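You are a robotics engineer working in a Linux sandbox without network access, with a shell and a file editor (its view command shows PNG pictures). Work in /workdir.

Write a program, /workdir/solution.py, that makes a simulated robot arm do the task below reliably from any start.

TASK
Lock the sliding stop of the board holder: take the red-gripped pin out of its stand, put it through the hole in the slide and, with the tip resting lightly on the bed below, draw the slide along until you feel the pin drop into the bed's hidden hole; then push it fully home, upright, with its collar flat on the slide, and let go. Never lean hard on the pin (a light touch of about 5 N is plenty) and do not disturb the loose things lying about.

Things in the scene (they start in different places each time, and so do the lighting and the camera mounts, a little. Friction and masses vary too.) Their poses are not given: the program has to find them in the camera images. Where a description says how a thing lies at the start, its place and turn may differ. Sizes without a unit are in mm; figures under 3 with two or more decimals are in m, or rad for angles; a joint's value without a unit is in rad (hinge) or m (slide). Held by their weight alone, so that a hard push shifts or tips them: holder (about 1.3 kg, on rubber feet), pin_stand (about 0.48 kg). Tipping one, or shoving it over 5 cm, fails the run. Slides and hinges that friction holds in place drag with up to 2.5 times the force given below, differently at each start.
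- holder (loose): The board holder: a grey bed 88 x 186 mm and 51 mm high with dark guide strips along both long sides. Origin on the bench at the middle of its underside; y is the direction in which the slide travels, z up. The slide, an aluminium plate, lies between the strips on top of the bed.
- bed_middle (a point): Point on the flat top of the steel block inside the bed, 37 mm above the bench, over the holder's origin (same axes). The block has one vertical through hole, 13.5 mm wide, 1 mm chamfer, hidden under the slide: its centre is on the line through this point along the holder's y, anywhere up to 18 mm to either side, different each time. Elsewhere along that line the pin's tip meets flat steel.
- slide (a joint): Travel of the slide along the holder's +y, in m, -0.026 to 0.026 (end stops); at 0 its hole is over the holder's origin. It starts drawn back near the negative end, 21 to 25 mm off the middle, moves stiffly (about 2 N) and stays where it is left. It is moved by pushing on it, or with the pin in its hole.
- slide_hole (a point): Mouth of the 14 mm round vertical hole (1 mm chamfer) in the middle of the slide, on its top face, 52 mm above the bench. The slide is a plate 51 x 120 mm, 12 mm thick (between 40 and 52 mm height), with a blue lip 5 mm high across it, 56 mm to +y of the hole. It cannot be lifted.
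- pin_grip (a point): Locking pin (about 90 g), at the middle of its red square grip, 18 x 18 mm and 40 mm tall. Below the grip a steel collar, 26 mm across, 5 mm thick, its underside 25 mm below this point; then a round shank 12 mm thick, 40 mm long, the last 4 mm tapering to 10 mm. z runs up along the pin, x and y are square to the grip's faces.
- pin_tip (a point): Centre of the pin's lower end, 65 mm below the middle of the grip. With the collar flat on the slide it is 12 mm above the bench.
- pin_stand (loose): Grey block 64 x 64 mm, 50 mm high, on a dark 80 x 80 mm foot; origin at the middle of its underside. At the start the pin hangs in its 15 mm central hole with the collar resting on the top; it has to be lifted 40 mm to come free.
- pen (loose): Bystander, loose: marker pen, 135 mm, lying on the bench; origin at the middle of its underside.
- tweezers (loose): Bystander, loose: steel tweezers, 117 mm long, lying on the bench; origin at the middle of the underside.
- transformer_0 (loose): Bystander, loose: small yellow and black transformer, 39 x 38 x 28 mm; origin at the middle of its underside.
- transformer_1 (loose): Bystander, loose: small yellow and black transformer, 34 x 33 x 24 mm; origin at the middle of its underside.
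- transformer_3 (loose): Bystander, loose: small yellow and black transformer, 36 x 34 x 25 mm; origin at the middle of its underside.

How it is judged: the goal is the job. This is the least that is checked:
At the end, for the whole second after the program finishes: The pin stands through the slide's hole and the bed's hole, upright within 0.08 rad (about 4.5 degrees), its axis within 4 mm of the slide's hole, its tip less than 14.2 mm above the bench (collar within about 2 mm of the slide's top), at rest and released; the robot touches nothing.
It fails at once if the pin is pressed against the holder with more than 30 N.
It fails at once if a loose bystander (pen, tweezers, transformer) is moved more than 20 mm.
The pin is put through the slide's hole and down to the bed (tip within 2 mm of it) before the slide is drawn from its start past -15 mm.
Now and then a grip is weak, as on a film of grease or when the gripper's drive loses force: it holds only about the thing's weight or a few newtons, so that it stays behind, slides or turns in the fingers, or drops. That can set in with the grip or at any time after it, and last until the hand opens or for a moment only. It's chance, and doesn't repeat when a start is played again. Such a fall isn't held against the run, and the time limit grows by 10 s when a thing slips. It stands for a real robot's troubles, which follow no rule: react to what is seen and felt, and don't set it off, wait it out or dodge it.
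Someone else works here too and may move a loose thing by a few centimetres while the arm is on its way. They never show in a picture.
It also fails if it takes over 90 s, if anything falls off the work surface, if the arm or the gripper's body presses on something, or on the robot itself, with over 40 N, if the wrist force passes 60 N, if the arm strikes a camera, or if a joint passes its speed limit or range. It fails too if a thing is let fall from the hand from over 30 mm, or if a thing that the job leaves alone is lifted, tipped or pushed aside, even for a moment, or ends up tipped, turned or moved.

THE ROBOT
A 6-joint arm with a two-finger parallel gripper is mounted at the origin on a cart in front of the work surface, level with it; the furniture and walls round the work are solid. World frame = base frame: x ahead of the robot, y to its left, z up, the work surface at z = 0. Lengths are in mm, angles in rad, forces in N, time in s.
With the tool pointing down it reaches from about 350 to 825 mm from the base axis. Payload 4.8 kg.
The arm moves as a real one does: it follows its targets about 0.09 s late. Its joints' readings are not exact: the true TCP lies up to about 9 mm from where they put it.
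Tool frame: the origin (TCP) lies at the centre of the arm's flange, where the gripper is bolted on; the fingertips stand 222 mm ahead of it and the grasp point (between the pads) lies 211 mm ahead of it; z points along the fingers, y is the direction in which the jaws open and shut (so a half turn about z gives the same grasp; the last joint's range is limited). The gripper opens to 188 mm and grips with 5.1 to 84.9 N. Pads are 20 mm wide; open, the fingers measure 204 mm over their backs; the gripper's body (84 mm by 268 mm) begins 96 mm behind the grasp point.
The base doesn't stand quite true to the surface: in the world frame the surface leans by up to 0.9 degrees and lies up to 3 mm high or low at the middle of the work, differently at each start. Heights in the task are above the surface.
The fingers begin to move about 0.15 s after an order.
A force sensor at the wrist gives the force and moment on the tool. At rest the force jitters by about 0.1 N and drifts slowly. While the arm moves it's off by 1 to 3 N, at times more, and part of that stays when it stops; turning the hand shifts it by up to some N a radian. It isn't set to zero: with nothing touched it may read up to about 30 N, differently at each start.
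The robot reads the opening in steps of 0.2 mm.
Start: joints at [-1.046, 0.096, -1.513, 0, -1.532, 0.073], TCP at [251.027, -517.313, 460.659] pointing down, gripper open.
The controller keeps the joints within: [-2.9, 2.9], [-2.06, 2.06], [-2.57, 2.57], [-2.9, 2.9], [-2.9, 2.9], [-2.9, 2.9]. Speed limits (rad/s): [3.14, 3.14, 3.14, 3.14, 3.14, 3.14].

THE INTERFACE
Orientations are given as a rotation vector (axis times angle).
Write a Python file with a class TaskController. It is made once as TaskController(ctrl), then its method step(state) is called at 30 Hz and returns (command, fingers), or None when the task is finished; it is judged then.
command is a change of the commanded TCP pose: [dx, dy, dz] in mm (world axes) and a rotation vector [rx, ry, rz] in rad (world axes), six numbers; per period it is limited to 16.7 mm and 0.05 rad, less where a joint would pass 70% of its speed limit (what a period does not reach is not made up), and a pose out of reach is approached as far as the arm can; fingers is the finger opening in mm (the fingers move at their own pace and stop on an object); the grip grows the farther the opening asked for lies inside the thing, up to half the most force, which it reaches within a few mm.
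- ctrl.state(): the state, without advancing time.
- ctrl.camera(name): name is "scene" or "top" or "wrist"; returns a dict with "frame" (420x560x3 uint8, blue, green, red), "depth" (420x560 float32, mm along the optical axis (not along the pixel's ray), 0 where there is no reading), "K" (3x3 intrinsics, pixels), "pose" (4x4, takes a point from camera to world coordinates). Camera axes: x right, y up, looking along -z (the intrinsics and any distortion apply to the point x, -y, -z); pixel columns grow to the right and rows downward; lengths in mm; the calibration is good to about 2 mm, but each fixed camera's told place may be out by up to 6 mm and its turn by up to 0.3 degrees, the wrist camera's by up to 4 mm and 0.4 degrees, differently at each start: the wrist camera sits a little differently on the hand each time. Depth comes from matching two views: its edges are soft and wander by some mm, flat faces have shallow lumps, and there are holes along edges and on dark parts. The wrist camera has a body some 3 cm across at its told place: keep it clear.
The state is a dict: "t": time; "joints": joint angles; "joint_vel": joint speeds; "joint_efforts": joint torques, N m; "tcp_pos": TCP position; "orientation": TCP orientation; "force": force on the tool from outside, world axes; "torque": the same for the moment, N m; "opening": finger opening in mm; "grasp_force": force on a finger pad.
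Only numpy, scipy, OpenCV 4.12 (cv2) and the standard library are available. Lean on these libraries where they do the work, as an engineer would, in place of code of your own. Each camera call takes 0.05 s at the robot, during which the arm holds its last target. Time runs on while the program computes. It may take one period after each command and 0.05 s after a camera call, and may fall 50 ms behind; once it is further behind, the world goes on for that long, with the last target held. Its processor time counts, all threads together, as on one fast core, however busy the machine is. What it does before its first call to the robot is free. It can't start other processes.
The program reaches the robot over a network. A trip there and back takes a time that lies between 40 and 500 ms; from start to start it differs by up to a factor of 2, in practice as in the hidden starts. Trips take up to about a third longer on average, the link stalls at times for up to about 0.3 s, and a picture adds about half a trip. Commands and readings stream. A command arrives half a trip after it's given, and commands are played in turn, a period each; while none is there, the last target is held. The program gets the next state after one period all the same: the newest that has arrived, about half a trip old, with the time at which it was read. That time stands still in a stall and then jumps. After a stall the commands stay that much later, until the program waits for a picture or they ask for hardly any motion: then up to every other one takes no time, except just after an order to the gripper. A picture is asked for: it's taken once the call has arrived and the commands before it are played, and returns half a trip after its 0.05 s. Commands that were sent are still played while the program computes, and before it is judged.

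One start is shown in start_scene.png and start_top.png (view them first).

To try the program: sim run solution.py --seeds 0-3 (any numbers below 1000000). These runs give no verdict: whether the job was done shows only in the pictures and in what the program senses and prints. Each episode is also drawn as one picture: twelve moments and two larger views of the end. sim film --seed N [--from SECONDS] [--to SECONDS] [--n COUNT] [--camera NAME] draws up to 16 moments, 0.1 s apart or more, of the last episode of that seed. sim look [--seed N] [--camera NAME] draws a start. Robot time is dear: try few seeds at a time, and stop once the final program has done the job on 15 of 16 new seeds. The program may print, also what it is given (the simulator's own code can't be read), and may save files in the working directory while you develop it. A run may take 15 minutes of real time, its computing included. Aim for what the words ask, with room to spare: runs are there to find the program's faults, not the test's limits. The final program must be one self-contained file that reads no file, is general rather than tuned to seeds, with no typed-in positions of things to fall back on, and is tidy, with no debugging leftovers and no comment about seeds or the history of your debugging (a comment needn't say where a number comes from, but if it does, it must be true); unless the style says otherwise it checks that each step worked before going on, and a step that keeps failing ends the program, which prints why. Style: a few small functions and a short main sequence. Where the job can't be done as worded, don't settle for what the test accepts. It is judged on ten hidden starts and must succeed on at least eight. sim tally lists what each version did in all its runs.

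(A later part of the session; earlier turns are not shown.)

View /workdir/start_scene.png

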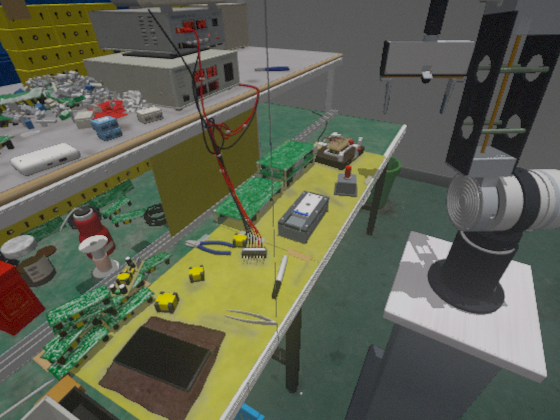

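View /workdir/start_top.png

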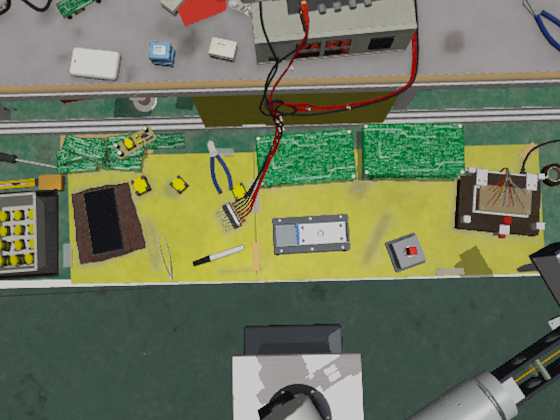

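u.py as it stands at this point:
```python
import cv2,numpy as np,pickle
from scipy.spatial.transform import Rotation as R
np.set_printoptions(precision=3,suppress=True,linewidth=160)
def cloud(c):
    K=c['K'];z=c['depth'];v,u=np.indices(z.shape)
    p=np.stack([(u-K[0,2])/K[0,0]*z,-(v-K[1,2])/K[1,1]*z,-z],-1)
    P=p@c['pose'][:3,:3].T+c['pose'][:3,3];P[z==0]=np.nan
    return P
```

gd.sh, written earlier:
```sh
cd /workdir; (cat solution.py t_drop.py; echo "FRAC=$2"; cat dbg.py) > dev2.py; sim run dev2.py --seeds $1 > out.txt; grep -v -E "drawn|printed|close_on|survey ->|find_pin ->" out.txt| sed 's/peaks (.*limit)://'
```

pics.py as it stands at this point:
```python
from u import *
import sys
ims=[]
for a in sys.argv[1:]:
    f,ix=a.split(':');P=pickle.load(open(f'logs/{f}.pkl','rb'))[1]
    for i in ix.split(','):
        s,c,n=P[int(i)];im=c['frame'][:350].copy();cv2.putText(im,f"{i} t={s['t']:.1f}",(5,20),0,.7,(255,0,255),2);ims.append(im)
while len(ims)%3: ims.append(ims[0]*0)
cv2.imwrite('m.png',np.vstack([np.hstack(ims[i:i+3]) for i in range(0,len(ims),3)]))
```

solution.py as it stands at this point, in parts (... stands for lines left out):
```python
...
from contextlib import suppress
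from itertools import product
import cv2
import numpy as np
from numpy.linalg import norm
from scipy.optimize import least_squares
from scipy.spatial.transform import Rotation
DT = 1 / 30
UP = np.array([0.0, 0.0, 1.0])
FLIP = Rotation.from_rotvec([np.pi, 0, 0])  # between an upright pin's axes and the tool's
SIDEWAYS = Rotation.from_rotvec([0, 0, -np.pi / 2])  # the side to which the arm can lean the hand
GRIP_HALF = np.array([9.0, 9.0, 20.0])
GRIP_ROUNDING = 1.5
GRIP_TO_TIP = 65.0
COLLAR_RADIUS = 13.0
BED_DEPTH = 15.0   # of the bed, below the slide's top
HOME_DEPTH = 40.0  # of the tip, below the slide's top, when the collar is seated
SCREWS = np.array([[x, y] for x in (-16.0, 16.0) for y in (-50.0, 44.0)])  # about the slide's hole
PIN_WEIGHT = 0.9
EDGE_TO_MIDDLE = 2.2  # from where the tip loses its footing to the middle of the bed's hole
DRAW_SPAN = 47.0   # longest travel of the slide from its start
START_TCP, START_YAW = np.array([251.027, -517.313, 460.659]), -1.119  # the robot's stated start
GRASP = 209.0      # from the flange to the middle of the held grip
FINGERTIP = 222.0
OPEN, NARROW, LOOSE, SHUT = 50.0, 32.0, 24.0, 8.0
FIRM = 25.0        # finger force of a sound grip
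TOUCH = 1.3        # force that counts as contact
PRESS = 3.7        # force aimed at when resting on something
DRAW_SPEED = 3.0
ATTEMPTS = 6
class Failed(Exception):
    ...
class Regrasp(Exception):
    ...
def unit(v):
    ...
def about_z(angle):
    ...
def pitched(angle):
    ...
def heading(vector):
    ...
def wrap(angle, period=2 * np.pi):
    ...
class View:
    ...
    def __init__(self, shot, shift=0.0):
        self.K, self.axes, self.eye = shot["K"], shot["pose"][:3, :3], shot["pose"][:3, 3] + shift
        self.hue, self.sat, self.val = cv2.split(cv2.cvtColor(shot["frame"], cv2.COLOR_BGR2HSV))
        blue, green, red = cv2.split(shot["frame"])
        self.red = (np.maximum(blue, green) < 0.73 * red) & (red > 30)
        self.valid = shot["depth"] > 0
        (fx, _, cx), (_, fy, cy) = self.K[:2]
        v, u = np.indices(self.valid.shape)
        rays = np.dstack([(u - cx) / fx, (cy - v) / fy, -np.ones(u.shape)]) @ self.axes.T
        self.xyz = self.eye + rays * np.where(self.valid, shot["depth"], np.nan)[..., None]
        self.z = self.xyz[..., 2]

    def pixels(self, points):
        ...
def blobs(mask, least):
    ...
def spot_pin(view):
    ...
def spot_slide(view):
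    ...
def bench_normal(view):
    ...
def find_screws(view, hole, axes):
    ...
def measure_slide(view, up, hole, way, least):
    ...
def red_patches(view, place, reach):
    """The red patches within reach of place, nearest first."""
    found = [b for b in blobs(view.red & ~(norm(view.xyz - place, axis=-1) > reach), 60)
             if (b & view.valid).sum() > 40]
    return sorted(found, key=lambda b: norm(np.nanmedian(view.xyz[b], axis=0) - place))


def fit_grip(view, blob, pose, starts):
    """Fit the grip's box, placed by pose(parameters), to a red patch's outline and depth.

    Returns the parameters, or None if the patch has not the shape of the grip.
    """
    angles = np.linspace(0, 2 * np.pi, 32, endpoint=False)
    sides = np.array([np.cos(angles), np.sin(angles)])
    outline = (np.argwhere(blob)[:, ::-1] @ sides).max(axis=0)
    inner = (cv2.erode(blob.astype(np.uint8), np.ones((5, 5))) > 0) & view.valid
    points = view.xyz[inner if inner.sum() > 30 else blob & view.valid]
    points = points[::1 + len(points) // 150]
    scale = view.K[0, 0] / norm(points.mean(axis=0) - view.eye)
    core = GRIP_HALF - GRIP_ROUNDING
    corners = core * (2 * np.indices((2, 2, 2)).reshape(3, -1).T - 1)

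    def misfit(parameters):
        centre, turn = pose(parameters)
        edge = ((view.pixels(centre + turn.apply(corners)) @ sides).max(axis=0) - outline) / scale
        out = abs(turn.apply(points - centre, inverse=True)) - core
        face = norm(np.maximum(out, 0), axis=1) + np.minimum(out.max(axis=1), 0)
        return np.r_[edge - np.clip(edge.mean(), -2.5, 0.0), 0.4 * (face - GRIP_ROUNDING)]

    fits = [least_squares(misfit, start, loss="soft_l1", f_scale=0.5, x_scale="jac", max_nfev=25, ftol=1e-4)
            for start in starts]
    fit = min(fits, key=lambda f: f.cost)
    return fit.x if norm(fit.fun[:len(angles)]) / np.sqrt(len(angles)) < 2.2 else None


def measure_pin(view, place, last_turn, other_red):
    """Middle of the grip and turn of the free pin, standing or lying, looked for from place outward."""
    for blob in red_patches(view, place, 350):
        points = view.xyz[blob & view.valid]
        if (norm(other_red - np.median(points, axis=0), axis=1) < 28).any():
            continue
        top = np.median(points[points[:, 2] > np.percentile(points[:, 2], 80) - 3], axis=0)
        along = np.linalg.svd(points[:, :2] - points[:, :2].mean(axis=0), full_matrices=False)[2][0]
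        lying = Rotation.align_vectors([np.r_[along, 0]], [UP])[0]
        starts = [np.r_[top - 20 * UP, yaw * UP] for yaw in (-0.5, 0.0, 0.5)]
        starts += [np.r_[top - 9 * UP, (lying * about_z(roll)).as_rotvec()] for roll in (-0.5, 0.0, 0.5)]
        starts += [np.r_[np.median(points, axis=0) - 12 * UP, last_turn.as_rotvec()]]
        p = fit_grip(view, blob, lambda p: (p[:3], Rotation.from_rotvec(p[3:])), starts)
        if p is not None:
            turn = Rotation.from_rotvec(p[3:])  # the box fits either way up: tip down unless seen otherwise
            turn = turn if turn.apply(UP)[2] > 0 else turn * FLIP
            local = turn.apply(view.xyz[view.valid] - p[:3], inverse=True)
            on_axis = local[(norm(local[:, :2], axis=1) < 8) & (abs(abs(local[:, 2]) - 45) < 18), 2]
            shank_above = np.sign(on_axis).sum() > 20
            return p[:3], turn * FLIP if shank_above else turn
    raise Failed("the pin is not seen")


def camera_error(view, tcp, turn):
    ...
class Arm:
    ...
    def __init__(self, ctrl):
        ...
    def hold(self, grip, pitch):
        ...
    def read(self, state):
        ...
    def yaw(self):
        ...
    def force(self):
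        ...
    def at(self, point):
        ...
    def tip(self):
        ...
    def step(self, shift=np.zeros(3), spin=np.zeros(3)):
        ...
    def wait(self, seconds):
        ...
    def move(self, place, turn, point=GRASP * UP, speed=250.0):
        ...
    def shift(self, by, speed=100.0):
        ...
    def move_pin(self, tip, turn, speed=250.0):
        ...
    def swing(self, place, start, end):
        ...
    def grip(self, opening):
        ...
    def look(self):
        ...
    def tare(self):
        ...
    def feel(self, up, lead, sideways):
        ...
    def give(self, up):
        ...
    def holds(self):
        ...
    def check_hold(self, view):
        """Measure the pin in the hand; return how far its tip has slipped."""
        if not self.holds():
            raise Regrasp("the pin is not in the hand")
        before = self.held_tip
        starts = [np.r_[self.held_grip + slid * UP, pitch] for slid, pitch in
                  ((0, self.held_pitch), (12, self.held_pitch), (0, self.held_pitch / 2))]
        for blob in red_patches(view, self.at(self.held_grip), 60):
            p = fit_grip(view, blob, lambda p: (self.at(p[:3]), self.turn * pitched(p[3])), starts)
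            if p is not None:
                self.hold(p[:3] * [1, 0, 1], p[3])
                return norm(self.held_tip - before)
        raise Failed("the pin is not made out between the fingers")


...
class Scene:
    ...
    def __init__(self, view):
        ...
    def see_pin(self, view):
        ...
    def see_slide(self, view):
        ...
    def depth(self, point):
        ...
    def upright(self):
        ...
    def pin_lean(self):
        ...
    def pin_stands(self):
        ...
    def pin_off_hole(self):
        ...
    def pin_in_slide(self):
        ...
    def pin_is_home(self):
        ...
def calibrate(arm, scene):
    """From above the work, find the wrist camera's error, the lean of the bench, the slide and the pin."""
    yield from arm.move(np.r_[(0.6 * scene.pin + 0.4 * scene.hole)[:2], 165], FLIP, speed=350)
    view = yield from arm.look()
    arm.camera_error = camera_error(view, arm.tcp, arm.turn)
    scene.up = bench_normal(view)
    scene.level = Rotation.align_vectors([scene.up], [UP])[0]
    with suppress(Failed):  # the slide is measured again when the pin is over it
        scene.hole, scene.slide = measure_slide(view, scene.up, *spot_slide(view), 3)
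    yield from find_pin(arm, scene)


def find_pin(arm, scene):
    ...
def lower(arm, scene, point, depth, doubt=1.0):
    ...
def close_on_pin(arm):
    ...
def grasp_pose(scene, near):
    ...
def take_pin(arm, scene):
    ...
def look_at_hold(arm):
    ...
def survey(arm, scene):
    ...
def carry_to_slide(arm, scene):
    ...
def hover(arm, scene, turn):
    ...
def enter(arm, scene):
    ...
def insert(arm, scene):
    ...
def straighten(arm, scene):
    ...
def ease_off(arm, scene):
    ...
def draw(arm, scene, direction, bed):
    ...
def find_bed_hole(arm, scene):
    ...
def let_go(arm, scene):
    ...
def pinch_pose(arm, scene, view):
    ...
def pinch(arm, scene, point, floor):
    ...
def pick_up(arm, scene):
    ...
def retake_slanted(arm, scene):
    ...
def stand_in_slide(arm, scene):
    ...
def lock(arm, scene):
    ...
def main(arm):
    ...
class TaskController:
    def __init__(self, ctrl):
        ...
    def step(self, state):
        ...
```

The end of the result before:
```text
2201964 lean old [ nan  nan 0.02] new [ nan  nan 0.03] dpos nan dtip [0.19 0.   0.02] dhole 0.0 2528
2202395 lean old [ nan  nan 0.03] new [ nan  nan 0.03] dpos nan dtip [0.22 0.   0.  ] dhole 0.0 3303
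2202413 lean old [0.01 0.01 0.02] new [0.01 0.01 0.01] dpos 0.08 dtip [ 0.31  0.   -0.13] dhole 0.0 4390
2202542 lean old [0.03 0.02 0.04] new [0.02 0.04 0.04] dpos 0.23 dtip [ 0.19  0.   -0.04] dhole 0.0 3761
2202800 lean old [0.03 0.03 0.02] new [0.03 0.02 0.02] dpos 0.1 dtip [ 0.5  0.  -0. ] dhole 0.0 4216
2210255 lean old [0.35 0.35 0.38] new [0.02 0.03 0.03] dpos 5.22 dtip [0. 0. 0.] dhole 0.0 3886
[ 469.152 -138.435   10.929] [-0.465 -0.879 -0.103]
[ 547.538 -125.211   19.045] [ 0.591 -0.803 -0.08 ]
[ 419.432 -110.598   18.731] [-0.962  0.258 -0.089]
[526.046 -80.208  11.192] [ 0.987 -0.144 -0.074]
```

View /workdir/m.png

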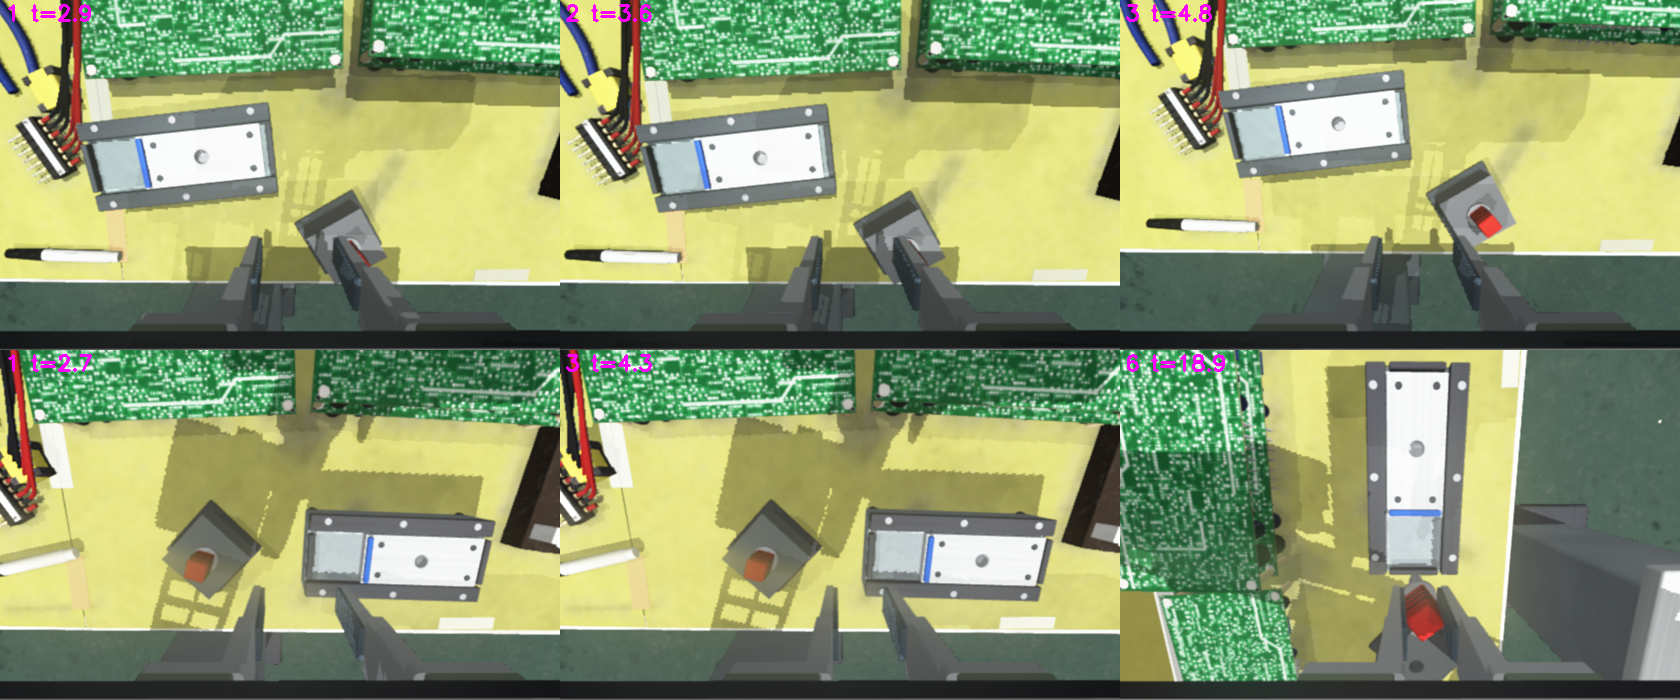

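```bash
cd /workdir; python3 - <<'E'
s=open('solution.py').read()
a="    yield from arm.move(np.r_[(0.6 * scene.pin + 0.4 * scene.hole)[:2], 165], FLIP, speed=350)\n"
assert a in s
s=s.replace(a,"""    behind = min(scene.pin[0], scene.hole[0]) - 20  # so that the fingers hide neither
    yield from arm.move(np.array([behind, 0.6 * scene.pin[1] + 0.4 * scene.hole[1], 165]), FLIP, speed=350)
""")
open('solution.py','w').write(s)
E
cat > t_lean.py <<'E'

_fb=find_bed_hole;_done=[]
def find_bed_hole(arm, scene):
    if not _done:
        _done.append(1);d=[[.16,0,0],[-.16,0,0],[.1,.12,0]][int(abs(scene.hole[1])*10)%3];print('TEST LEAN',d)
        yield from arm.move(arm.at(arm.held_tip-9*UP)+.8*scene.up,Rotation.from_rotvec(d)*arm.goal_turn,arm.held_tip-9*UP,20)
        yield from arm.wait(.8)
        raise Regrasp('test')
    yield from _fb(arm,scene)
E
cat solution.py t_lean.py dbg.py > dev2.py; sim run dev2.py --seeds 106,42,47 > out.txt; grep -E "^seed.*(ran|stop)|wrist_N|TEST|  pin|hold t|Tak|Giv|home|FAILED|Trace|straighten" out.txt | sed 's/peaks (.*limit)://'
```

```text
seed 106: ran (22.63 s, 0.94 s of it while the program computed)
   {'wrist_N': 8.07, 'joint_speed': 0.26}
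      pin [442.86 -76.99  79.15] rel [ -5.29 221.3   22.54] axis [-0.01 -0.02  1.  ]
      pin [442.57 -77.    78.7 ] rel [ -5.58 221.27  22.09] axis [ 0.02 -0.01  1.  ]
      pin [442.3  -77.07  78.71] rel [ -5.85 221.19  22.1 ] axis [-0.02 -0.01  1.  ]
      hold t=9.1 [  0.32   0.   274.07] 0.3 0.008 42.4 17.7
      hold t=11.1 [-23.31   0.   270.  ] 24.0 -0.282 42.5 17.7
      hold t=12.6 [ -0.04   0.   273.85] 23.6 0.005 42.4 17.7
      hold t=14.2 [-21.08   0.   270.53] 21.3 -0.26 42.4 17.7
      hold t=15.7 [ -0.9    0.   273.37] 20.4 -0.009 42.4 17.7
      hold t=17.2 [-21.09   0.   270.54] 20.4 -0.261 42.4 17.7
      hold t=18.8 [ -0.57   0.   273.48] 20.7 -0.001 42.4 17.7
      hold t=20.3 [-21.28   0.   270.18] 21.0 -0.264 42.5 17.7
    [10.4-21.2] insert FAILED the pin does not go into the slide's hole
    [3.4-21.2] lock FAILED the pin does not go into the slide's hole
    Giving up: the pin does not go into the slide's hole
seed 42: ran (21.94 s, 0.77 s of it while the program computed)
   {'wrist_N': 10.62, 'joint_speed': 0.44}
      pin [ 402.35 -181.23   80.76] rel [-112.04 -141.35   22.63] axis [-0.01  0.    1.  ]
      pin [ 402.25 -181.21   80.53] rel [-112.14 -141.32   22.4 ] axis [0.01 0.02 1.  ]
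      pin [ 402.16 -181.07   80.23] rel [-112.21 -141.18   22.1 ] axis [0.   0.01 1.  ]
      hold t=9.1 [ -0.34   0.   274.13] 0.4 -0.006 42.4 17.7
      hold t=10.8 [  0.7    0.   273.79] 1.1 0.011 42.4 17.7
      hold t=12.2 [  0.78   0.   274.15] 0.4 0.008 42.4 17.7
    TEST LEAN [0.16, 0, 0]
    [17.4-18.5] find_bed_hole FAILED test
    [3.6-18.5] lock FAILED test
    Taking the pin afresh: test
      pin [500.57 -45.39 108.4 ] rel [  0.53 -15.6   48.99] axis [-0.03  0.23 -0.97]
    [20.4-20.4] pick_up FAILED the pin stands on its head
    [20.4-20.4] stand_in_slide FAILED the pin stands on its head
    Giving up: the pin stands on its head
seed 47: ran (53.36 s, 1.3 s of it while the program computed)
   {'wrist_N': 13.41, 'joint_speed': 0.35}
      pin [ 405.42 -214.03   77.61] rel [  -9.6  -181.86   22.42] axis [ 0.01 -0.    1.  ]
      pin [ 405.07 -213.73   76.71] rel [ -10.01 -181.64   21.52] axis [0.02 0.   1.  ]
      pin [ 405.47 -213.74   76.65] rel [  -9.63 -181.56   21.46] axis [0.01 0.   1.  ]
      hold t=9.0 [ -1.01   0.   273.99] 1.0 -0.019 42.4 17.7
      hold t=10.8 [ -1.66   0.   273.88] 0.7 -0.025 42.4 17.7
      hold t=12.2 [ -0.18   0.   273.88] 1.5 -0.006 42.4 17.7
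    TEST LEAN [0.1, 0.12, 0]
    [17.6-18.6] find_bed_hole FAILED test
    [3.5-18.6] lock FAILED test
    Taking the pin afresh: test
      pin [467.59 -51.01 102.29] rel [11.69 -8.94 48.6 ] axis [ 0.2  -0.12  0.97]
      pin [467.86 -50.85 102.6 ] rel [12.15 -5.61 49.04] axis [ 0.22 -0.12  0.97]
      pin [468.02 -50.73 102.25] rel [12.27 -5.45 48.68] axis [ 0.22 -0.11  0.97]
      hold t=24.7 [-14.97   0.   272.24] 15.1 -0.236 5.5 17.9
    [24.0-30.8] straighten ->  [0.15 0.28 3.53]
      hold t=44.9 [-14.7    0.   269.93] 2.3 -0.238 42.2 17.7
      hold t=46.7 [-14.68   0.   269.91] 0.0 -0.238 42.2 17.7
      pin [464.22 -17.16  78.5 ] rel [ 0.28 26.49 25.41] axis [0.03 0.03 1.  ]
    The pin is home.
```

```bash
cd /workdir; cat > a15.py <<'E'
from u import *
import solution as S,re
f=re.findall(r'/workdir/logs/\d*.pkl',open('out.txt').read())[0];print(f)
L,P=pickle.load(open(f,'rb'));ims=[]
ls=S.least_squares
def g(*a,**k):
    r=ls(*a,**k);print('  ',r.x,round(r.cost,1),np.sqrt((r.fun[:32]**2).mean()).round(2),r.nfev);return r
S.least_squares=g
for i in(5,6,7,8):
    s,c,_=P[i];v=S.View(c)
    class C: state=lambda _:s
    a=S.Arm(C());a.fingers=S.SHUT;print(i);a.check_hold(v);b=S.red_patches(v,a.at(S.GRASP*S.UP),60)[0]
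    im=c['frame'];i2=im.copy();i2[v.red]=(255,128,0);i2[b]=(255,255,0);ims.append(np.vstack([im[205:305,260:340],i2[205:305,260:340]]))
cv2.imwrite('m.png',cv2.resize(np.hstack(ims),None,fx=5,fy=5,interpolation=0))
E
python3 a15.py
```

View /workdir/m.png

```text
/workdir/logs/2211831.pkl
5
   [ -0.123  -0.119 209.067   0.008] 9.6 0.32 4
   [ -0.123  -0.119 209.067   0.008] 9.6 0.32 7
   [ -0.123  -0.119 209.067   0.008] 9.6 0.32 4
6
   [ -5.131   1.296 207.566  -0.282] 17.5 0.77 8
   [ 10.939  -2.637 171.366  -0.402] 46.2 2.15 23
   [ -5.131   1.296 207.566  -0.282] 17.5 0.77 8
7
   [ -0.236   0.304 208.853   0.005] 7.8 0.33 4
   [ -0.236   0.304 208.853   0.005] 7.8 0.33 8
   [ -0.236   0.304 208.853   0.005] 7.8 0.33 4
8
   [ -4.269   0.885 207.715  -0.26 ] 15.6 0.71 7
   [ 11.489  -3.649 171.713  -0.407] 44.0 1.99 23
   [ -4.269   0.885 207.715  -0.26 ] 15.6 0.71 7
```

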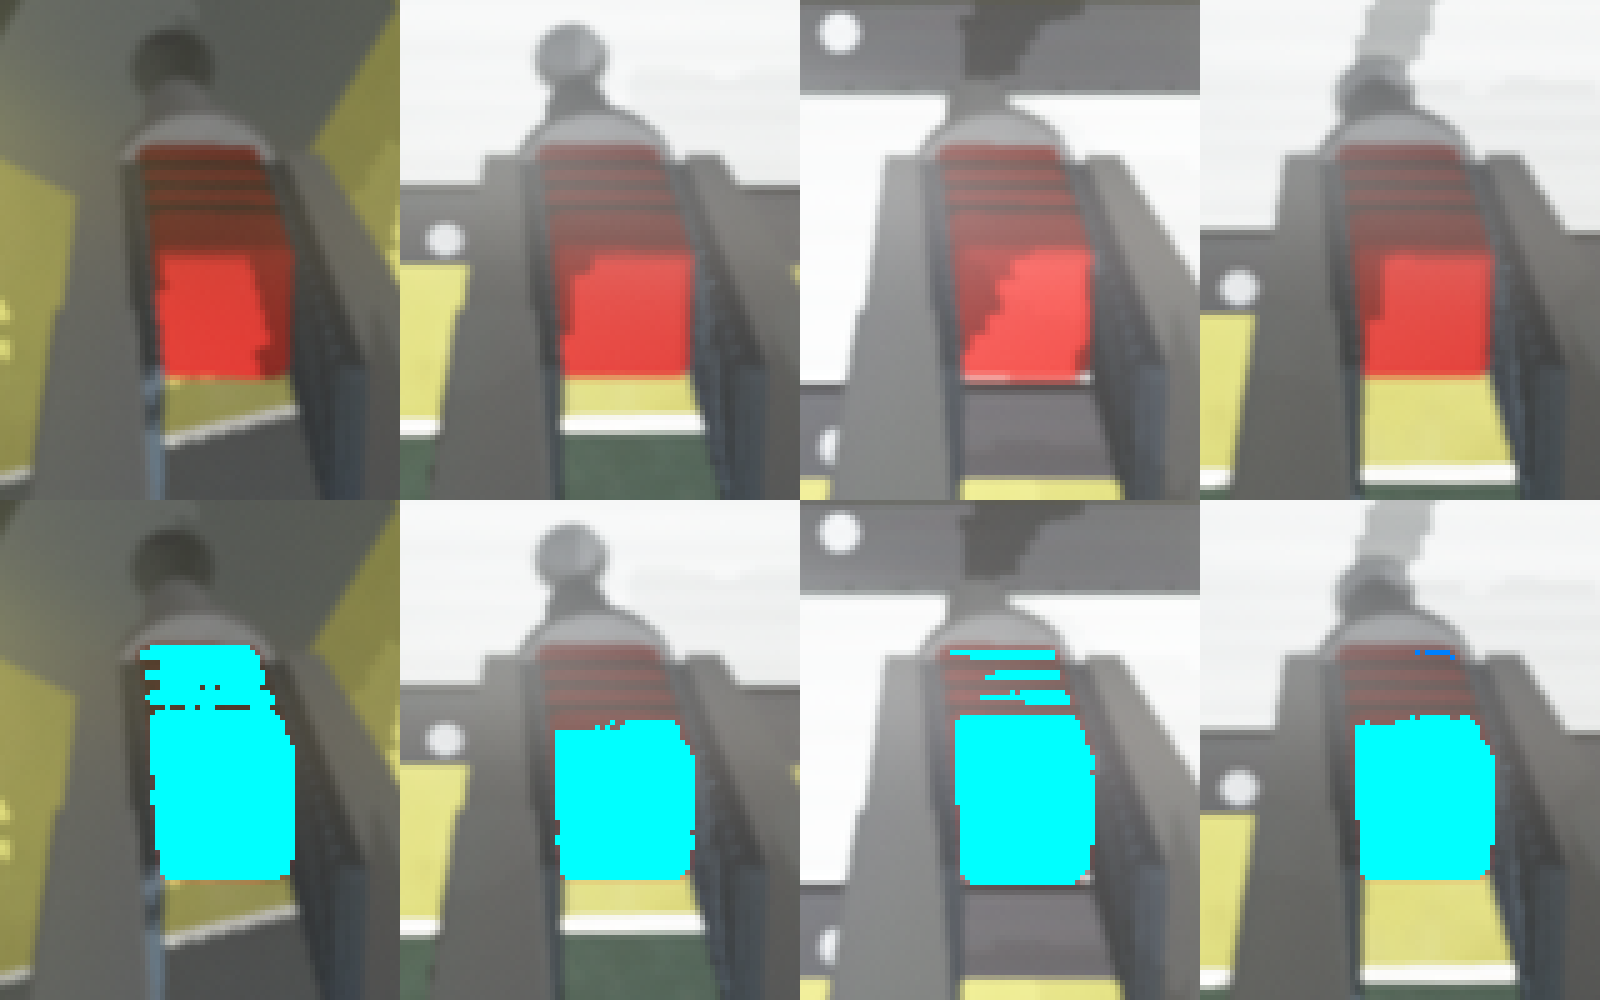

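```bash
cd /workdir; python3 - <<'E'
from u import *
import glob
np.set_printoptions(precision=2)
P=pickle.load(open('logs/2211831.pkl','rb'))[1]
for i in(6,7,8):
    im=P[i][1]['frame'].astype(float);r=im[...,:2].max(-1)/im[...,2];print(r[229:252,298],im[236,298])
seen=set()
for f in sorted(glob.glob('logs/*')):
    P=pickle.load(open(f,'rb'))[1];k=round(P[0][1]['pose'][0,3],2)
    if k in seen: continue
    seen.add(k);o=[]
    for s,c,_ in [p for p in P if 15<p[0]['opening']<20][:3]:
        im=c['frame'].astype(float);r=im[...,:2].max(-1)/np.maximum(im[...,2],1)
        sat=1-im.min(-1)/np.maximum(im.max(-1),1);g=(sat<.25)&(im[...,2]>40)
        w=np.s_[190:330,230:370];g2=g[w]&(cv2.dilate((r[w]<.7).astype('uint8'),np.ones((7,7)))==0)
        o.append((np.median(r[g]),np.percentile(r[w][g2],1)))
    print(f[-11:-4],np.array(o).ravel(),end=' | ')
print()
for s in range(100,116):
    im=cv2.imread(f'pics/film_73_{s}.png')[790:1010,170:470].astype(float);r=im[...,:2].max(-1)/np.maximum(im[...,2],1)
    g=(1-im.min(-1)/np.maximum(im.max(-1),1)<.25)&(im[...,2]>40)&(cv2.dilate((r<.7).astype('uint8'),np.ones((7,7)))==0);print(s,np.percentile(r[g],[1,50]),end=' ')
E
```

```text
[1.02 1.02 1.02 1.01 0.93 0.82 0.78 0.8  0.9  0.88 0.81 0.8  0.9  0.88 0.8  0.78 0.83 0.89 0.79 0.75 0.74 0.73 0.72] [108. 111. 138.]
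[1.01 1.01 1.01 0.99 0.93 0.77 0.68 0.71 0.82 0.82 0.73 0.72 0.82 0.85 0.75 0.72 0.78 0.86 0.79 0.71 0.7  0.69 0.68] [104. 108. 153.]
[1.03 1.02 1.02 1.01 0.92 0.81 0.74 0.77 0.87 0.88 0.79 0.79 0.89 0.88 0.79 0.77 0.82 0.89 0.78 0.74 0.73 0.72 0.71] [101. 103. 133.]
2178571 [1.02 1.   1.02 1.   1.02 1.  ] | 2178610 [1.01 1.   1.01 0.98 1.   0.98] | 2178629 [1.01 0.99 1.01 0.99 1.01 0.99] | 2179997 [0.99 0.98 0.99 0.98 0.99 0.98] | 2180027 [1.02 1.01 1.02 1.01 1.02 1.01] | 2181695 [1. 1. 1. 1. 1. 1.] | 2183572 [1.   0.99 1.02 0.99 1.   0.99] | 2183617 [1.01 0.97 1.   1.   0.99 1.  ] | 2183620 [1.02 1.   1.02 1.   1.02 1.  ] | 2183792 [1.03 0.99 1.02 1.   1.02 1.  ] | 2184237 [1.01 0.99 1.   0.99 1.   0.99] | 2184293 [1.01 0.99 1.01 0.98 1.02 0.98] | 2184537 [1.02 1.   1.02 0.98 1.02 0.98] | 2184710 [1.   0.98 0.99 0.99 0.99 0.99] | 2184935 [1.02 1.  ] | 2184986 [1.02 0.97 1.   0.99 1.   1.  ] | 2187249 [] | 2187255 [] | 2187256 [] | 2197654 [1.   0.97] | 2197841 [0.98 0.96] | 2198456 [1.01 1.01 1.01 1.   1.02 1.  ] | 2200905 [1.02 1.   1.06 1.   1.05 1.  ] | 2201783 [0.98 0.98 0.98 0.96 0.97 0.96] | 2201786 [1.01 1.01 1.01 1.   1.01 1.  ] | 2201798 [1.01 1.   1.01 1.   1.01 1.  ] | 2201964 [1.02 1.01 1.02 1.   1.02 1.  ] | 2202395 [1.   0.98 0.99 0.98 1.   0.99] | 2202413 [1.   1.   1.02 1.   1.02 1.  ] | 2202542 [1.03 1.   1.03 1.   1.03 1.  ] | 2202800 [1.   0.99 1.   0.99 1.   0.99] | 2210255 [] | 
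100 [0.94 1.  ] 101 [0.97 1.04] 102 [0.98 1.03] 103 [1.   1.05] 104 [0.98 1.05] 105 [0.99 1.03] 106 [0.97 1.03] 107 [0.98 1.04] 108 [0.98 1.04] 109 [0.98 1.06] 110 [0.97 0.99] 111 [0.93 0.96] 112 [0.96 1.  ] 113 [1.   1.07] 114 [0.97 1.02] 115 [0.98 1.05]
```

```bash
cd /workdir; python3 - <<'E'
s=open('solution.py').read()
def rep(a,b):
    global s
    assert a in s,a
    s=s.replace(a,b)
def sub(a,b,new):
    global s
    i=s.index(a);j=s.index(b,i);s=s[:i]+new+s[j:]
sub('        blue, green, red = cv2','        self.valid','''        blue, green, red = cv2.split(shot["frame"].astype(np.float32))
        other = np.maximum(blue, green)
        self.red = (other < 0.85 * red) & (red - other > np.maximum(12, 0.8 * (green - blue)))  # even in glare
''')
rep("def fit_grip(view, blob, pose, starts):","def fit_grip(view, blob, pose, starts, tolerance=2.2):")
rep("or None if the patch has not the shape of the grip.","or None if the outline is off by more than tolerance.")
rep("np.sqrt(len(angles)) < 2.2","np.sqrt(len(angles)) < tolerance")
rep("edge.mean(), -2.5, 0.0","edge.mean(), -3.0, 0.0")
rep("            local = turn.apply(view.xyz[view.valid] - p[:3], inverse=True)\n","            below_fingers = view.z < view.eye[2] - 220\n            local = turn.apply(view.xyz[below_fingers] - p[:3], inverse=True)\n")
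sub("        before = self.held_tip\n","# -------",'''        before, grip, pitch = self.held_tip, self.held_grip, self.held_pitch
        starts = [np.r_[grip + slid * UP, turned] for slid, turned in ((0, pitch), (12, pitch), (0, pitch / 2))]

        def pose(p):
            return self.at(p[:3]), self.turn * pitched(p[3])

        for blob in red_patches(view, self.at(grip), 60):
            p = fit_grip(view, blob, pose, starts, 0.55 if abs(pitch) < 0.35 else 2.2)
            if p is None:  # a ragged outline tells only how far the pin has slid along the fingers
                slid = fit_grip(view, blob, lambda s: pose(np.r_[grip + s * UP, pitch]), [[0.0]], 5.0)
                p = None if slid is None else np.r_[grip + slid * UP, pitch]
            if p is not None:
                self.hold(p[:3] * [1, 0, 1], p[3])
                return norm(self.held_tip - before)
        raise Failed("the pin is not made out between the fingers")


''')
open('solution.py','w').write(s)
E
cat > a16.py <<'E'
from u import *
import solution as S, v_final1 as O, glob
np.set_printoptions(precision=2)
ls=S.least_squares;rs=[]
def g(*a,**k):
    r=ls(*a,**k);rs.append((r.cost,np.sqrt((r.fun[:32]**2).mean())));return r
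S.least_squares=g
def hold(M,s,c):
    class C: state=lambda _:s
    a=M.Arm(C());a.fingers=M.SHUT;a.check_hold(M.View(c));return a.held_tip
seen=set();D=[];F=[]
fs=sorted(glob.glob('logs/*'),reverse=True)
for f in fs:
    P=pickle.load(open(f,'rb'))[1];k=round(P[0][1]['pose'][0,3],2)
    if k in seen: continue
    seen.add(k)
    sc=S.Scene(S.View(P[0][1]));so=O.Scene(O.View(P[0][1]));F.append(abs(sc.pin-so.pin).max())
    for s,c,_ in P[3:5]:
        if s['opening']>40:
            sc.see_pin(S.View(c));F.append(100+sc.pin_lean())
    for s,c,_ in [p for p in P if 15<p[0]['opening']<20 and R.from_rotvec(p[0]['orientation']).apply([1,0,0])[0]>.5][:3]:
        rs.clear();n=hold(S,s,c);r=min(rs[:3])[1]
        try:o=hold(O,s,c)
        except Exception:o=n*np.nan
        D.append(np.r_[r,n[0],n[0]-o[0],n[2]-o[2]])
        if r>.45 or abs(n[0]-o[0])>1.2: print(f,round(s['t'],1),round(r,2),n,o)
D=np.array(D);F=np.array(F);print(len(D),np.percentile(D,[5,50,95],axis=0),'top pin diff',F[F<99].max(),'max lean',F[F>99].max()-100)
for f in ['2187224','2187256','2187255','2187249']:
    P=pickle.load(open(f'logs/{f}.pkl','rb'))[1];sc=S.Scene(S.View(P[0][1]));sc.see_pin(S.View(P[-1][1]));print(sc.pin,sc.pin_turn.apply(S.UP))
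E
python3 a16.py
```

```text
logs/2212311.pkl 12.2 0.21 [  1.75   0.   273.84] [  0.45   0.   273.84]
logs/2211831.pkl 11.1 0.26 [ -1.06   0.   273.79] [-30.22   0.   267.69]
logs/2211831.pkl 12.6 0.34 [  0.14   0.   273.95] [-22.13   0.   270.44]
logs/2204283.pkl 8.6 0.27 [ -2.13   0.   273.69] [ -3.49   0.   273.72]
logs/2204211.pkl 10.2 0.15 [ -0.08   0.   273.82] [ -1.65   0.   273.79]
logs/2204211.pkl 11.7 0.15 [ -1.1    0.   273.81] [ -2.42   0.   273.92]
logs/2198456.pkl 58.2 0.21 [  3.65   0.   273.93] [  2.2   0.  273.9]
logs/2198456.pkl 81.0 0.23 [  3.95   0.   273.87] [  2.53   0.   273.86]
logs/2193702.pkl 9.4 0.21 [ -1.91   0.   274.06] [ -3.25   0.   273.96]
logs/2184710.pkl 7.5 0.24 [  5.29   0.   274.95] [  4.09   0.   274.99]
logs/2184710.pkl 9.3 0.29 [  5.93   0.   274.66] [  4.67   0.   274.74]
91 [[ 0.18 -3.17 -0.4  -0.12]
 [ 0.27 -0.27  0.42  0.02]
 [ 0.38  3.8   1.39  0.14]] top pin diff 3.9874952675812096 max lean 0.0453918150240753
[ 469.08 -138.05   11.06] [-0.45 -0.89 -0.1 ]
[ 547.44 -125.22   18.95] [ 0.61 -0.79 -0.08]
[ 419.69 -110.74   18.7 ] [-0.96  0.26 -0.1 ]
[526.03 -80.2   11.28] [ 0.99 -0.14 -0.08]
```

```bash
cd /workdir; cat solution.py t_lean.py dbg.py > dev2.py; sim run dev2.py --seeds 106,42 > out.txt; grep -E "^seed.*(ran|stop)|wrist_N|TEST|  pin|hold t|Tak|Giv|home|FAILED|Trace|straighten" out.txt | sed 's/peaks (.*limit)://'; bash gd.sh 20 0.12 | grep -E "^seed|wrist_N|hold t|Tak|Giv|home|Trace|stand_in"
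```

```text
seed 106: ran (56.51 s, 1.43 s of it while the program computed)
   {'wrist_N': 12.26, 'joint_speed': 0.25}
      pin [442.78 -77.27  79.07] rel [ -5.4  221.04  22.48] axis [ 0.   -0.02  1.  ]
      pin [442.67 -76.97  78.92] rel [ -5.53 221.34  22.33] axis [ 0.01 -0.02  1.  ]
      pin [442.56 -77.13  78.73] rel [ -5.63 221.17  22.15] axis [-0.01 -0.02  1.  ]
    [8.4-9.1] look_at_hold FAILED the pin is not in the hand
    [7.8-9.1] carry_to_slide FAILED the pin is not in the hand
    [3.4-9.1] lock FAILED the pin is not in the hand
    Taking the pin afresh: the pin is not in the hand
      pin [441.49 -76.9   78.72] rel [ -6.71 221.36  22.15] axis [ 0.   -0.01  1.  ]
      pin [441.33 -76.88  78.69] rel [ -6.87 221.38  22.12] axis [-0.01 -0.01  1.  ]
      pin [441.4  -77.19  78.74] rel [ -6.78 221.07  22.17] axis [-0.03 -0.02  1.  ]
      hold t=16.7 [  0.04   0.   273.95] 0.1 -0.002 42.4 17.7
      hold t=18.7 [  0.35   0.   273.58] 0.5 0.012 42.4 17.7
      hold t=20.2 [  0.77   0.   273.51] 0.4 0.006 42.4 17.7
    TEST LEAN [0.16, 0, 0]
    [25.3-26.3] find_bed_hole FAILED test
    [11.2-26.3] lock FAILED test
    Taking the pin afresh: test
      pin [ 445.84 -312.79  103.88] rel [  5.76 -13.04  49.01] axis [ 0.11 -0.19  0.98]
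      pin [ 446.31 -312.22  104.22] rel [  6.52 -10.97  49.39] axis [ 0.08 -0.21  0.97]
      pin [ 446.5  -312.47  104.03] rel [  6.71 -11.21  49.19] axis [ 0.11 -0.2   0.97]
      hold t=32.8 [ -7.47   0.   272.98] 7.5 -0.131 42.4 17.7
    [32.1-35.9] straighten ->  [-0.59  0.58  4.07]
      hold t=49.2 [ -7.3    0.   272.92] 0.2 -0.131 42.4 17.7
      pin [ 441.16 -283.3    79.86] rel [ 0.01 17.52 24.84] axis [-0.01  0.01  1.  ]
    The pin is home.
seed 42: ran (47.26 s, 1.13 s of it while the program computed)
   {'wrist_N': 10.64, 'joint_speed': 0.43}
      pin [ 402.56 -180.81   80.61] rel [-111.61 -141.01   22.45] axis [-0.    0.01  1.  ]
      pin [ 402.26 -181.06   80.41] rel [-111.94 -141.23   22.26] axis [0.02 0.03 1.  ]
      pin [ 402.22 -180.95   80.11] rel [-111.97 -141.11   21.96] axis [-0.   -0.01  1.  ]
      hold t=9.1 [  0.57   0.   273.99] 0.6 0.006 42.4 17.7
      hold t=10.8 [  1.03   0.   273.74] 0.5 0.015 42.4 17.7
      hold t=12.2 [  0.58   0.   274.04] 0.5 0.008 42.4 17.7
    TEST LEAN [0.16, 0, 0]
    [17.4-18.4] find_bed_hole FAILED test
    [3.5-18.4] lock FAILED test
    Taking the pin afresh: test
      pin [491.62 -43.21 108.33] rel [ -8.35 -12.37  49.  ] axis [-0.13 -0.2   0.97]
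      pin [491.69 -42.93 108.56] rel [ -8.13 -10.29  49.28] axis [-0.13 -0.21  0.97]
      pin [491.25 -42.51 108.15] rel [-8.52 -9.83 48.87] axis [-0.13 -0.2   0.97]
      hold t=24.9 [  9.24   0.   272.71] 9.3 0.164 42.4 17.7
    [24.2-28.0] straighten ->  [-0.53  1.6   3.17]
      hold t=40.2 [  8.35   0.   272.8 ] 0.9 0.151 42.4 17.7
      pin [496.93 -10.82  84.16] rel [ 0.34 20.96 24.66] axis [0. 0. 1.]
    The pin is home.
seed 20: ran (80.62 s, 1.37 s of it while the program computed)
   {'wrist_N': 9.98, 'joint_speed': 0.57}; upsets: ['holder was moved 26 mm at 1.4 s']
      hold t=9.5 [  0.16   0.   274.01] 0.2 -0.005 42.4 17.7
    Taking the pin afresh: the pin is not in the hand
      hold t=32.5 [-63.51   0.   203.79] 4.3 -1.67 42.2 17.7
      hold t=46.1 [-47.19   0.   252.83] 9.7 -0.881 41.8 17.9
    [14.0-51.6] stand_in_slide ->  [0.97 0.47 1.82]
      hold t=60.7 [  0.82   0.   274.03] 0.8 0.007 42.4 17.7
      hold t=72.9 [ -0.25   0.   273.8 ] 1.1 -0.014 42.4 17.7
    The pin is home.
```

```bash
cd /workdir; awk 'length>120' solution.py; md5sum solution.py; sim run solution.py --seeds 200-215 > final.txt; sed 's/peaks (.*limit)://' final.txt | grep -v -E "printed:|drawn"; python3 - <<'E'
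import cv2,numpy as np,re
r=[]
for s,f in re.findall(r'seed (\d+) drawn, picture: (\S+)',open('final.txt').read()):
    im=cv2.imread(f);c=np.hstack([im[800:1000,190:450],cv2.resize(im[820:1000,640:1180],(600,200))]);cv2.putText(c,s,(5,25),0,.8,(255,0,255),2);r.append(c)
cv2.imwrite('ends.png',np.vstack([np.hstack(r[i:i+2]) for i in range(0,16,2)]))
E
```

View /workdir/ends.png

```text
97169e0766ef09339c331062e6ca539e  solution.py
seed 200: ran (38.8 s, 0.68 s of it while the program computed)
   {'wrist_N': 4.55, 'joint_speed': 0.24}
    The pin is home.
seed 201: ran (44.3 s, 0.82 s of it while the program computed)
   {'wrist_N': 4.83, 'joint_speed': 0.23}
    The pin is home.
seed 202: ran (41.67 s, 0.88 s of it while the program computed)
   {'wrist_N': 4.01, 'joint_speed': 0.32}
    The pin is home.
seed 203: ran (33.52 s, 0.95 s of it while the program computed)
   {'wrist_N': 4.73, 'joint_speed': 0.52}; upsets: ['holder was moved 23 mm at 2.3 s']
    The pin is home.
seed 204: ran (36.88 s, 0.97 s of it while the program computed)
   {'wrist_N': 9.68, 'joint_speed': 0.24}
    The pin is home.
seed 205: ran (43.78 s, 1.11 s of it while the program computed)
   {'wrist_N': 6.27, 'joint_speed': 0.23}; upsets: ['holder was moved 21 mm at 9.7 s']
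    The pin is home.
seed 206: ran (44.79 s, 0.71 s of it while the program computed)
   {'wrist_N': 4.02, 'joint_speed': 0.22}; upsets: ['holder was moved 22 mm at 10.3 s']
    The pin is home.
seed 207: ran (35.1 s, 1.04 s of it while the program computed)
   {'wrist_N': 3.22, 'joint_speed': 0.21}; upsets: ['holder was moved 16 mm at 1.7 s']
    The pin is home.
seed 208: ran (48.03 s, 0.73 s of it while the program computed)
   {'wrist_N': 5.39, 'joint_speed': 0.22}
    The pin is home.
seed 209: ran (43.42 s, 0.78 s of it while the program computed)
   {'wrist_N': 9.43, 'joint_speed': 0.25}
    The pin is home.
seed 210: ran (41.89 s, 0.79 s of it while the program computed)
   {'wrist_N': 5.44, 'joint_speed': 0.23}; upsets: ['holder was moved 23 mm at 1.7 s']
    The pin is home.
seed 211: ran (68.52 s, 1.86 s of it while the program computed)
   {'wrist_N': 5.17, 'joint_speed': 0.24}; upsets: ['holder was moved 22 mm at 1.9 s']
    Taking the pin afresh: the grip has gone slack
    Taking the pin afresh: the grip has gone slack
    Taking the pin afresh: the grip has gone slack
    The pin is home.
seed 212: ran (35.68 s, 0.73 s of it while the program computed)
   {'wrist_N': 4.06, 'joint_speed': 0.25}
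    The pin is home.
seed 213: ran (35.17 s, 0.84 s of it while the program computed)
   {'wrist_N': 4.33, 'joint_speed': 0.25}
    The pin is home.
seed 214: ran (41.96 s, 0.57 s of it while the program computed)
   {'wrist_N': 6.29, 'joint_speed': 0.25}; upsets: ['holder was moved 24 mm at 1.9 s']
    The pin is home.
seed 215: ran (44.49 s, 0.73 s of it while the program computed)
   {'wrist_N': 4.84, 'joint_speed': 0.23}; upsets: ['holder was moved 25 mm at 1.9 s']
    The pin is home.
16 run
```

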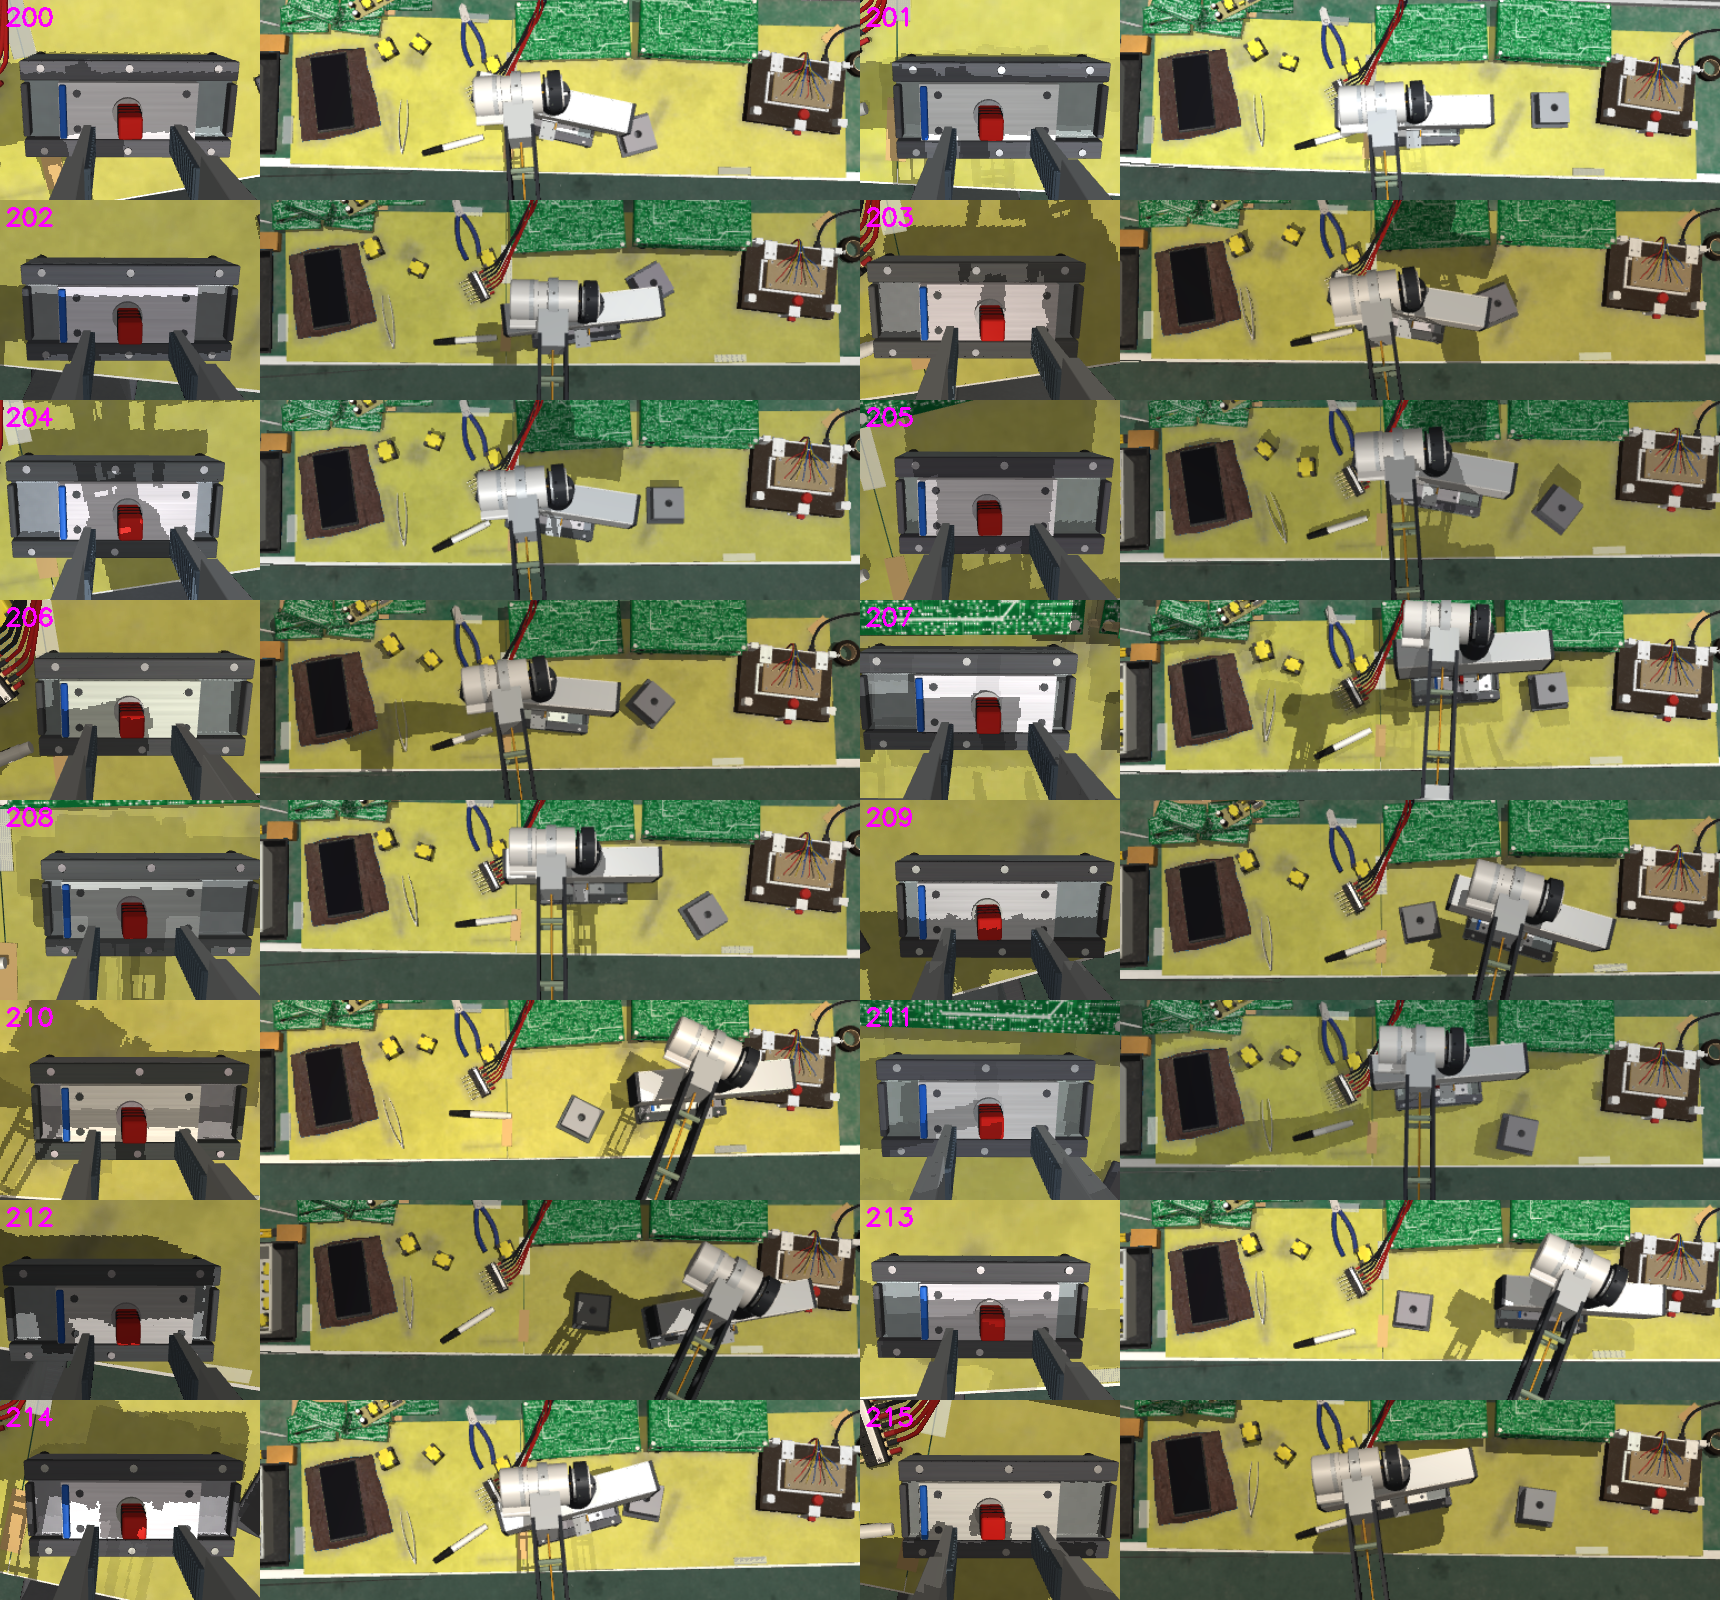

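```bash
cd /workdir; sim tally | tail -12; mkdir -p dev_files; mv a*.py p?.py t_*.py v_*.py dev*.py dbg.py exp.py vis.py u.py plot.py pics.py *.sh *.pkl m*.png out.txt logs dev_files/ 2>/dev/null; rm -rf __pycache__; md5sum solution.py; wc -l solution.py; grep -n -i -E "open\(|seed|pickle|debug" solution.py; ls
```

```text
version 10, dev2.py: 2 runs, on seeds 21-22; peak wrist force 10 N, highest fall 56 mm, largest shift of a thing to be left alone 3 mm
version 11, dev2.py: 3 runs, on seeds 19-21; peak wrist force 10 N, highest fall 64 mm, largest shift of a thing to be left alone 3 mm
version 12, dev2.py: 3 runs, on seeds 19-21; peak wrist force 9 N, highest fall 63 mm, largest shift of a thing to be left alone 3 mm
version 13, dev2.py: 4 runs, on seeds 21,23-25; peak wrist force 8 N, highest fall 724 mm, largest shift of a thing to be left alone 4 mm
version 14, dev2.py: 2 runs, on seeds 21,26; peak wrist force 8 N, highest fall 44 mm, largest shift of a thing to be left alone 3 mm
version 15, dev.py: 8 runs, on seeds 40-47; peak wrist force 7 N, highest fall 0 mm, largest shift of a thing to be left alone 4 mm
version 16, dev.py: 5 runs, on seeds 42,44-46,106; peak wrist force 11 N, highest fall 0 mm, largest shift of a thing to be left alone 4 mm
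version 17, solution.py: 16 runs, on seeds 100-115; peak wrist force 10 N, highest fall 0 mm, largest shift of a thing to be left alone 3 mm
version 18, dev2.py: 3 runs, on seeds 42,47,106; peak wrist force 13 N, highest fall 0 mm, largest shift of a thing to be left alone 3 mm
version 19, dev2.py: 2 runs, on seeds 42,106; peak wrist force 12 N, highest fall 0 mm, largest shift of a thing to be left alone 3 mm
version 20, dev2.py: 1 runs, on seeds 20; peak wrist force 10 N, highest fall 47 mm, largest shift of a thing to be left alone 2 mm
version 21, solution.py as it stands: 16 runs, on seeds 200-215; peak wrist force 10 N, highest fall 0 mm, largest shift of a thing to be left alone 3 mm
97169e0766ef09339c331062e6ca539e  solution.py
786 solution.py
dev_files
ends.png
final.txt
pics
solution.py
start_scene.png
start_top.png
```

```bash
cd /workdir; md5sum solution.py; sim tally | cut -c1-330 | head -40
```

```text
97169e0766ef09339c331062e6ca539e  solution.py
versions 1-9: 31 runs
version 10, dev2.py: 2 runs, on seeds 21-22; peak wrist force 10 N, highest fall 56 mm, largest shift of a thing to be left alone 3 mm
version 11, dev2.py: 3 runs, on seeds 19-21; peak wrist force 10 N, highest fall 64 mm, largest shift of a thing to be left alone 3 mm
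version 12, dev2.py: 3 runs, on seeds 19-21; peak wrist force 9 N, highest fall 63 mm, largest shift of a thing to be left alone 3 mm
version 13, dev2.py: 4 runs, on seeds 21,23-25; peak wrist force 8 N, highest fall 724 mm, largest shift of a thing to be left alone 4 mm
version 14, dev2.py: 2 runs, on seeds 21,26; peak wrist force 8 N, highest fall 44 mm, largest shift of a thing to be left alone 3 mm
version 15, dev.py: 8 runs, on seeds 40-47; peak wrist force 7 N, highest fall 0 mm, largest shift of a thing to be left alone 4 mm
version 16, dev.py: 5 runs, on seeds 42,44-46,106; peak wrist force 11 N, highest fall 0 mm, largest shift of a thing to be left alone 4 mm
version 17, solution.py: 16 runs, on seeds 100-115; peak wrist force 10 N, highest fall 0 mm, largest shift of a thing to be left alone 3 mm
version 18, dev2.py: 3 runs, on seeds 42,47,106; peak wrist force 13 N, highest fall 0 mm, largest shift of a thing to be left alone 3 mm
version 19, dev2.py: 2 runs, on seeds 42,106; peak wrist force 12 N, highest fall 0 mm, largest shift of a thing to be left alone 3 mm
version 20, dev2.py: 1 runs, on seeds 20; peak wrist force 10 N, highest fall 47 mm, largest shift of a thing to be left alone 2 mm
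version 21, solution.py as it stands: 16 runs, on seeds 200-215; peak wrist force 10 N, highest fall 0 mm, largest shift of a thing to be left alone 3 mm
```

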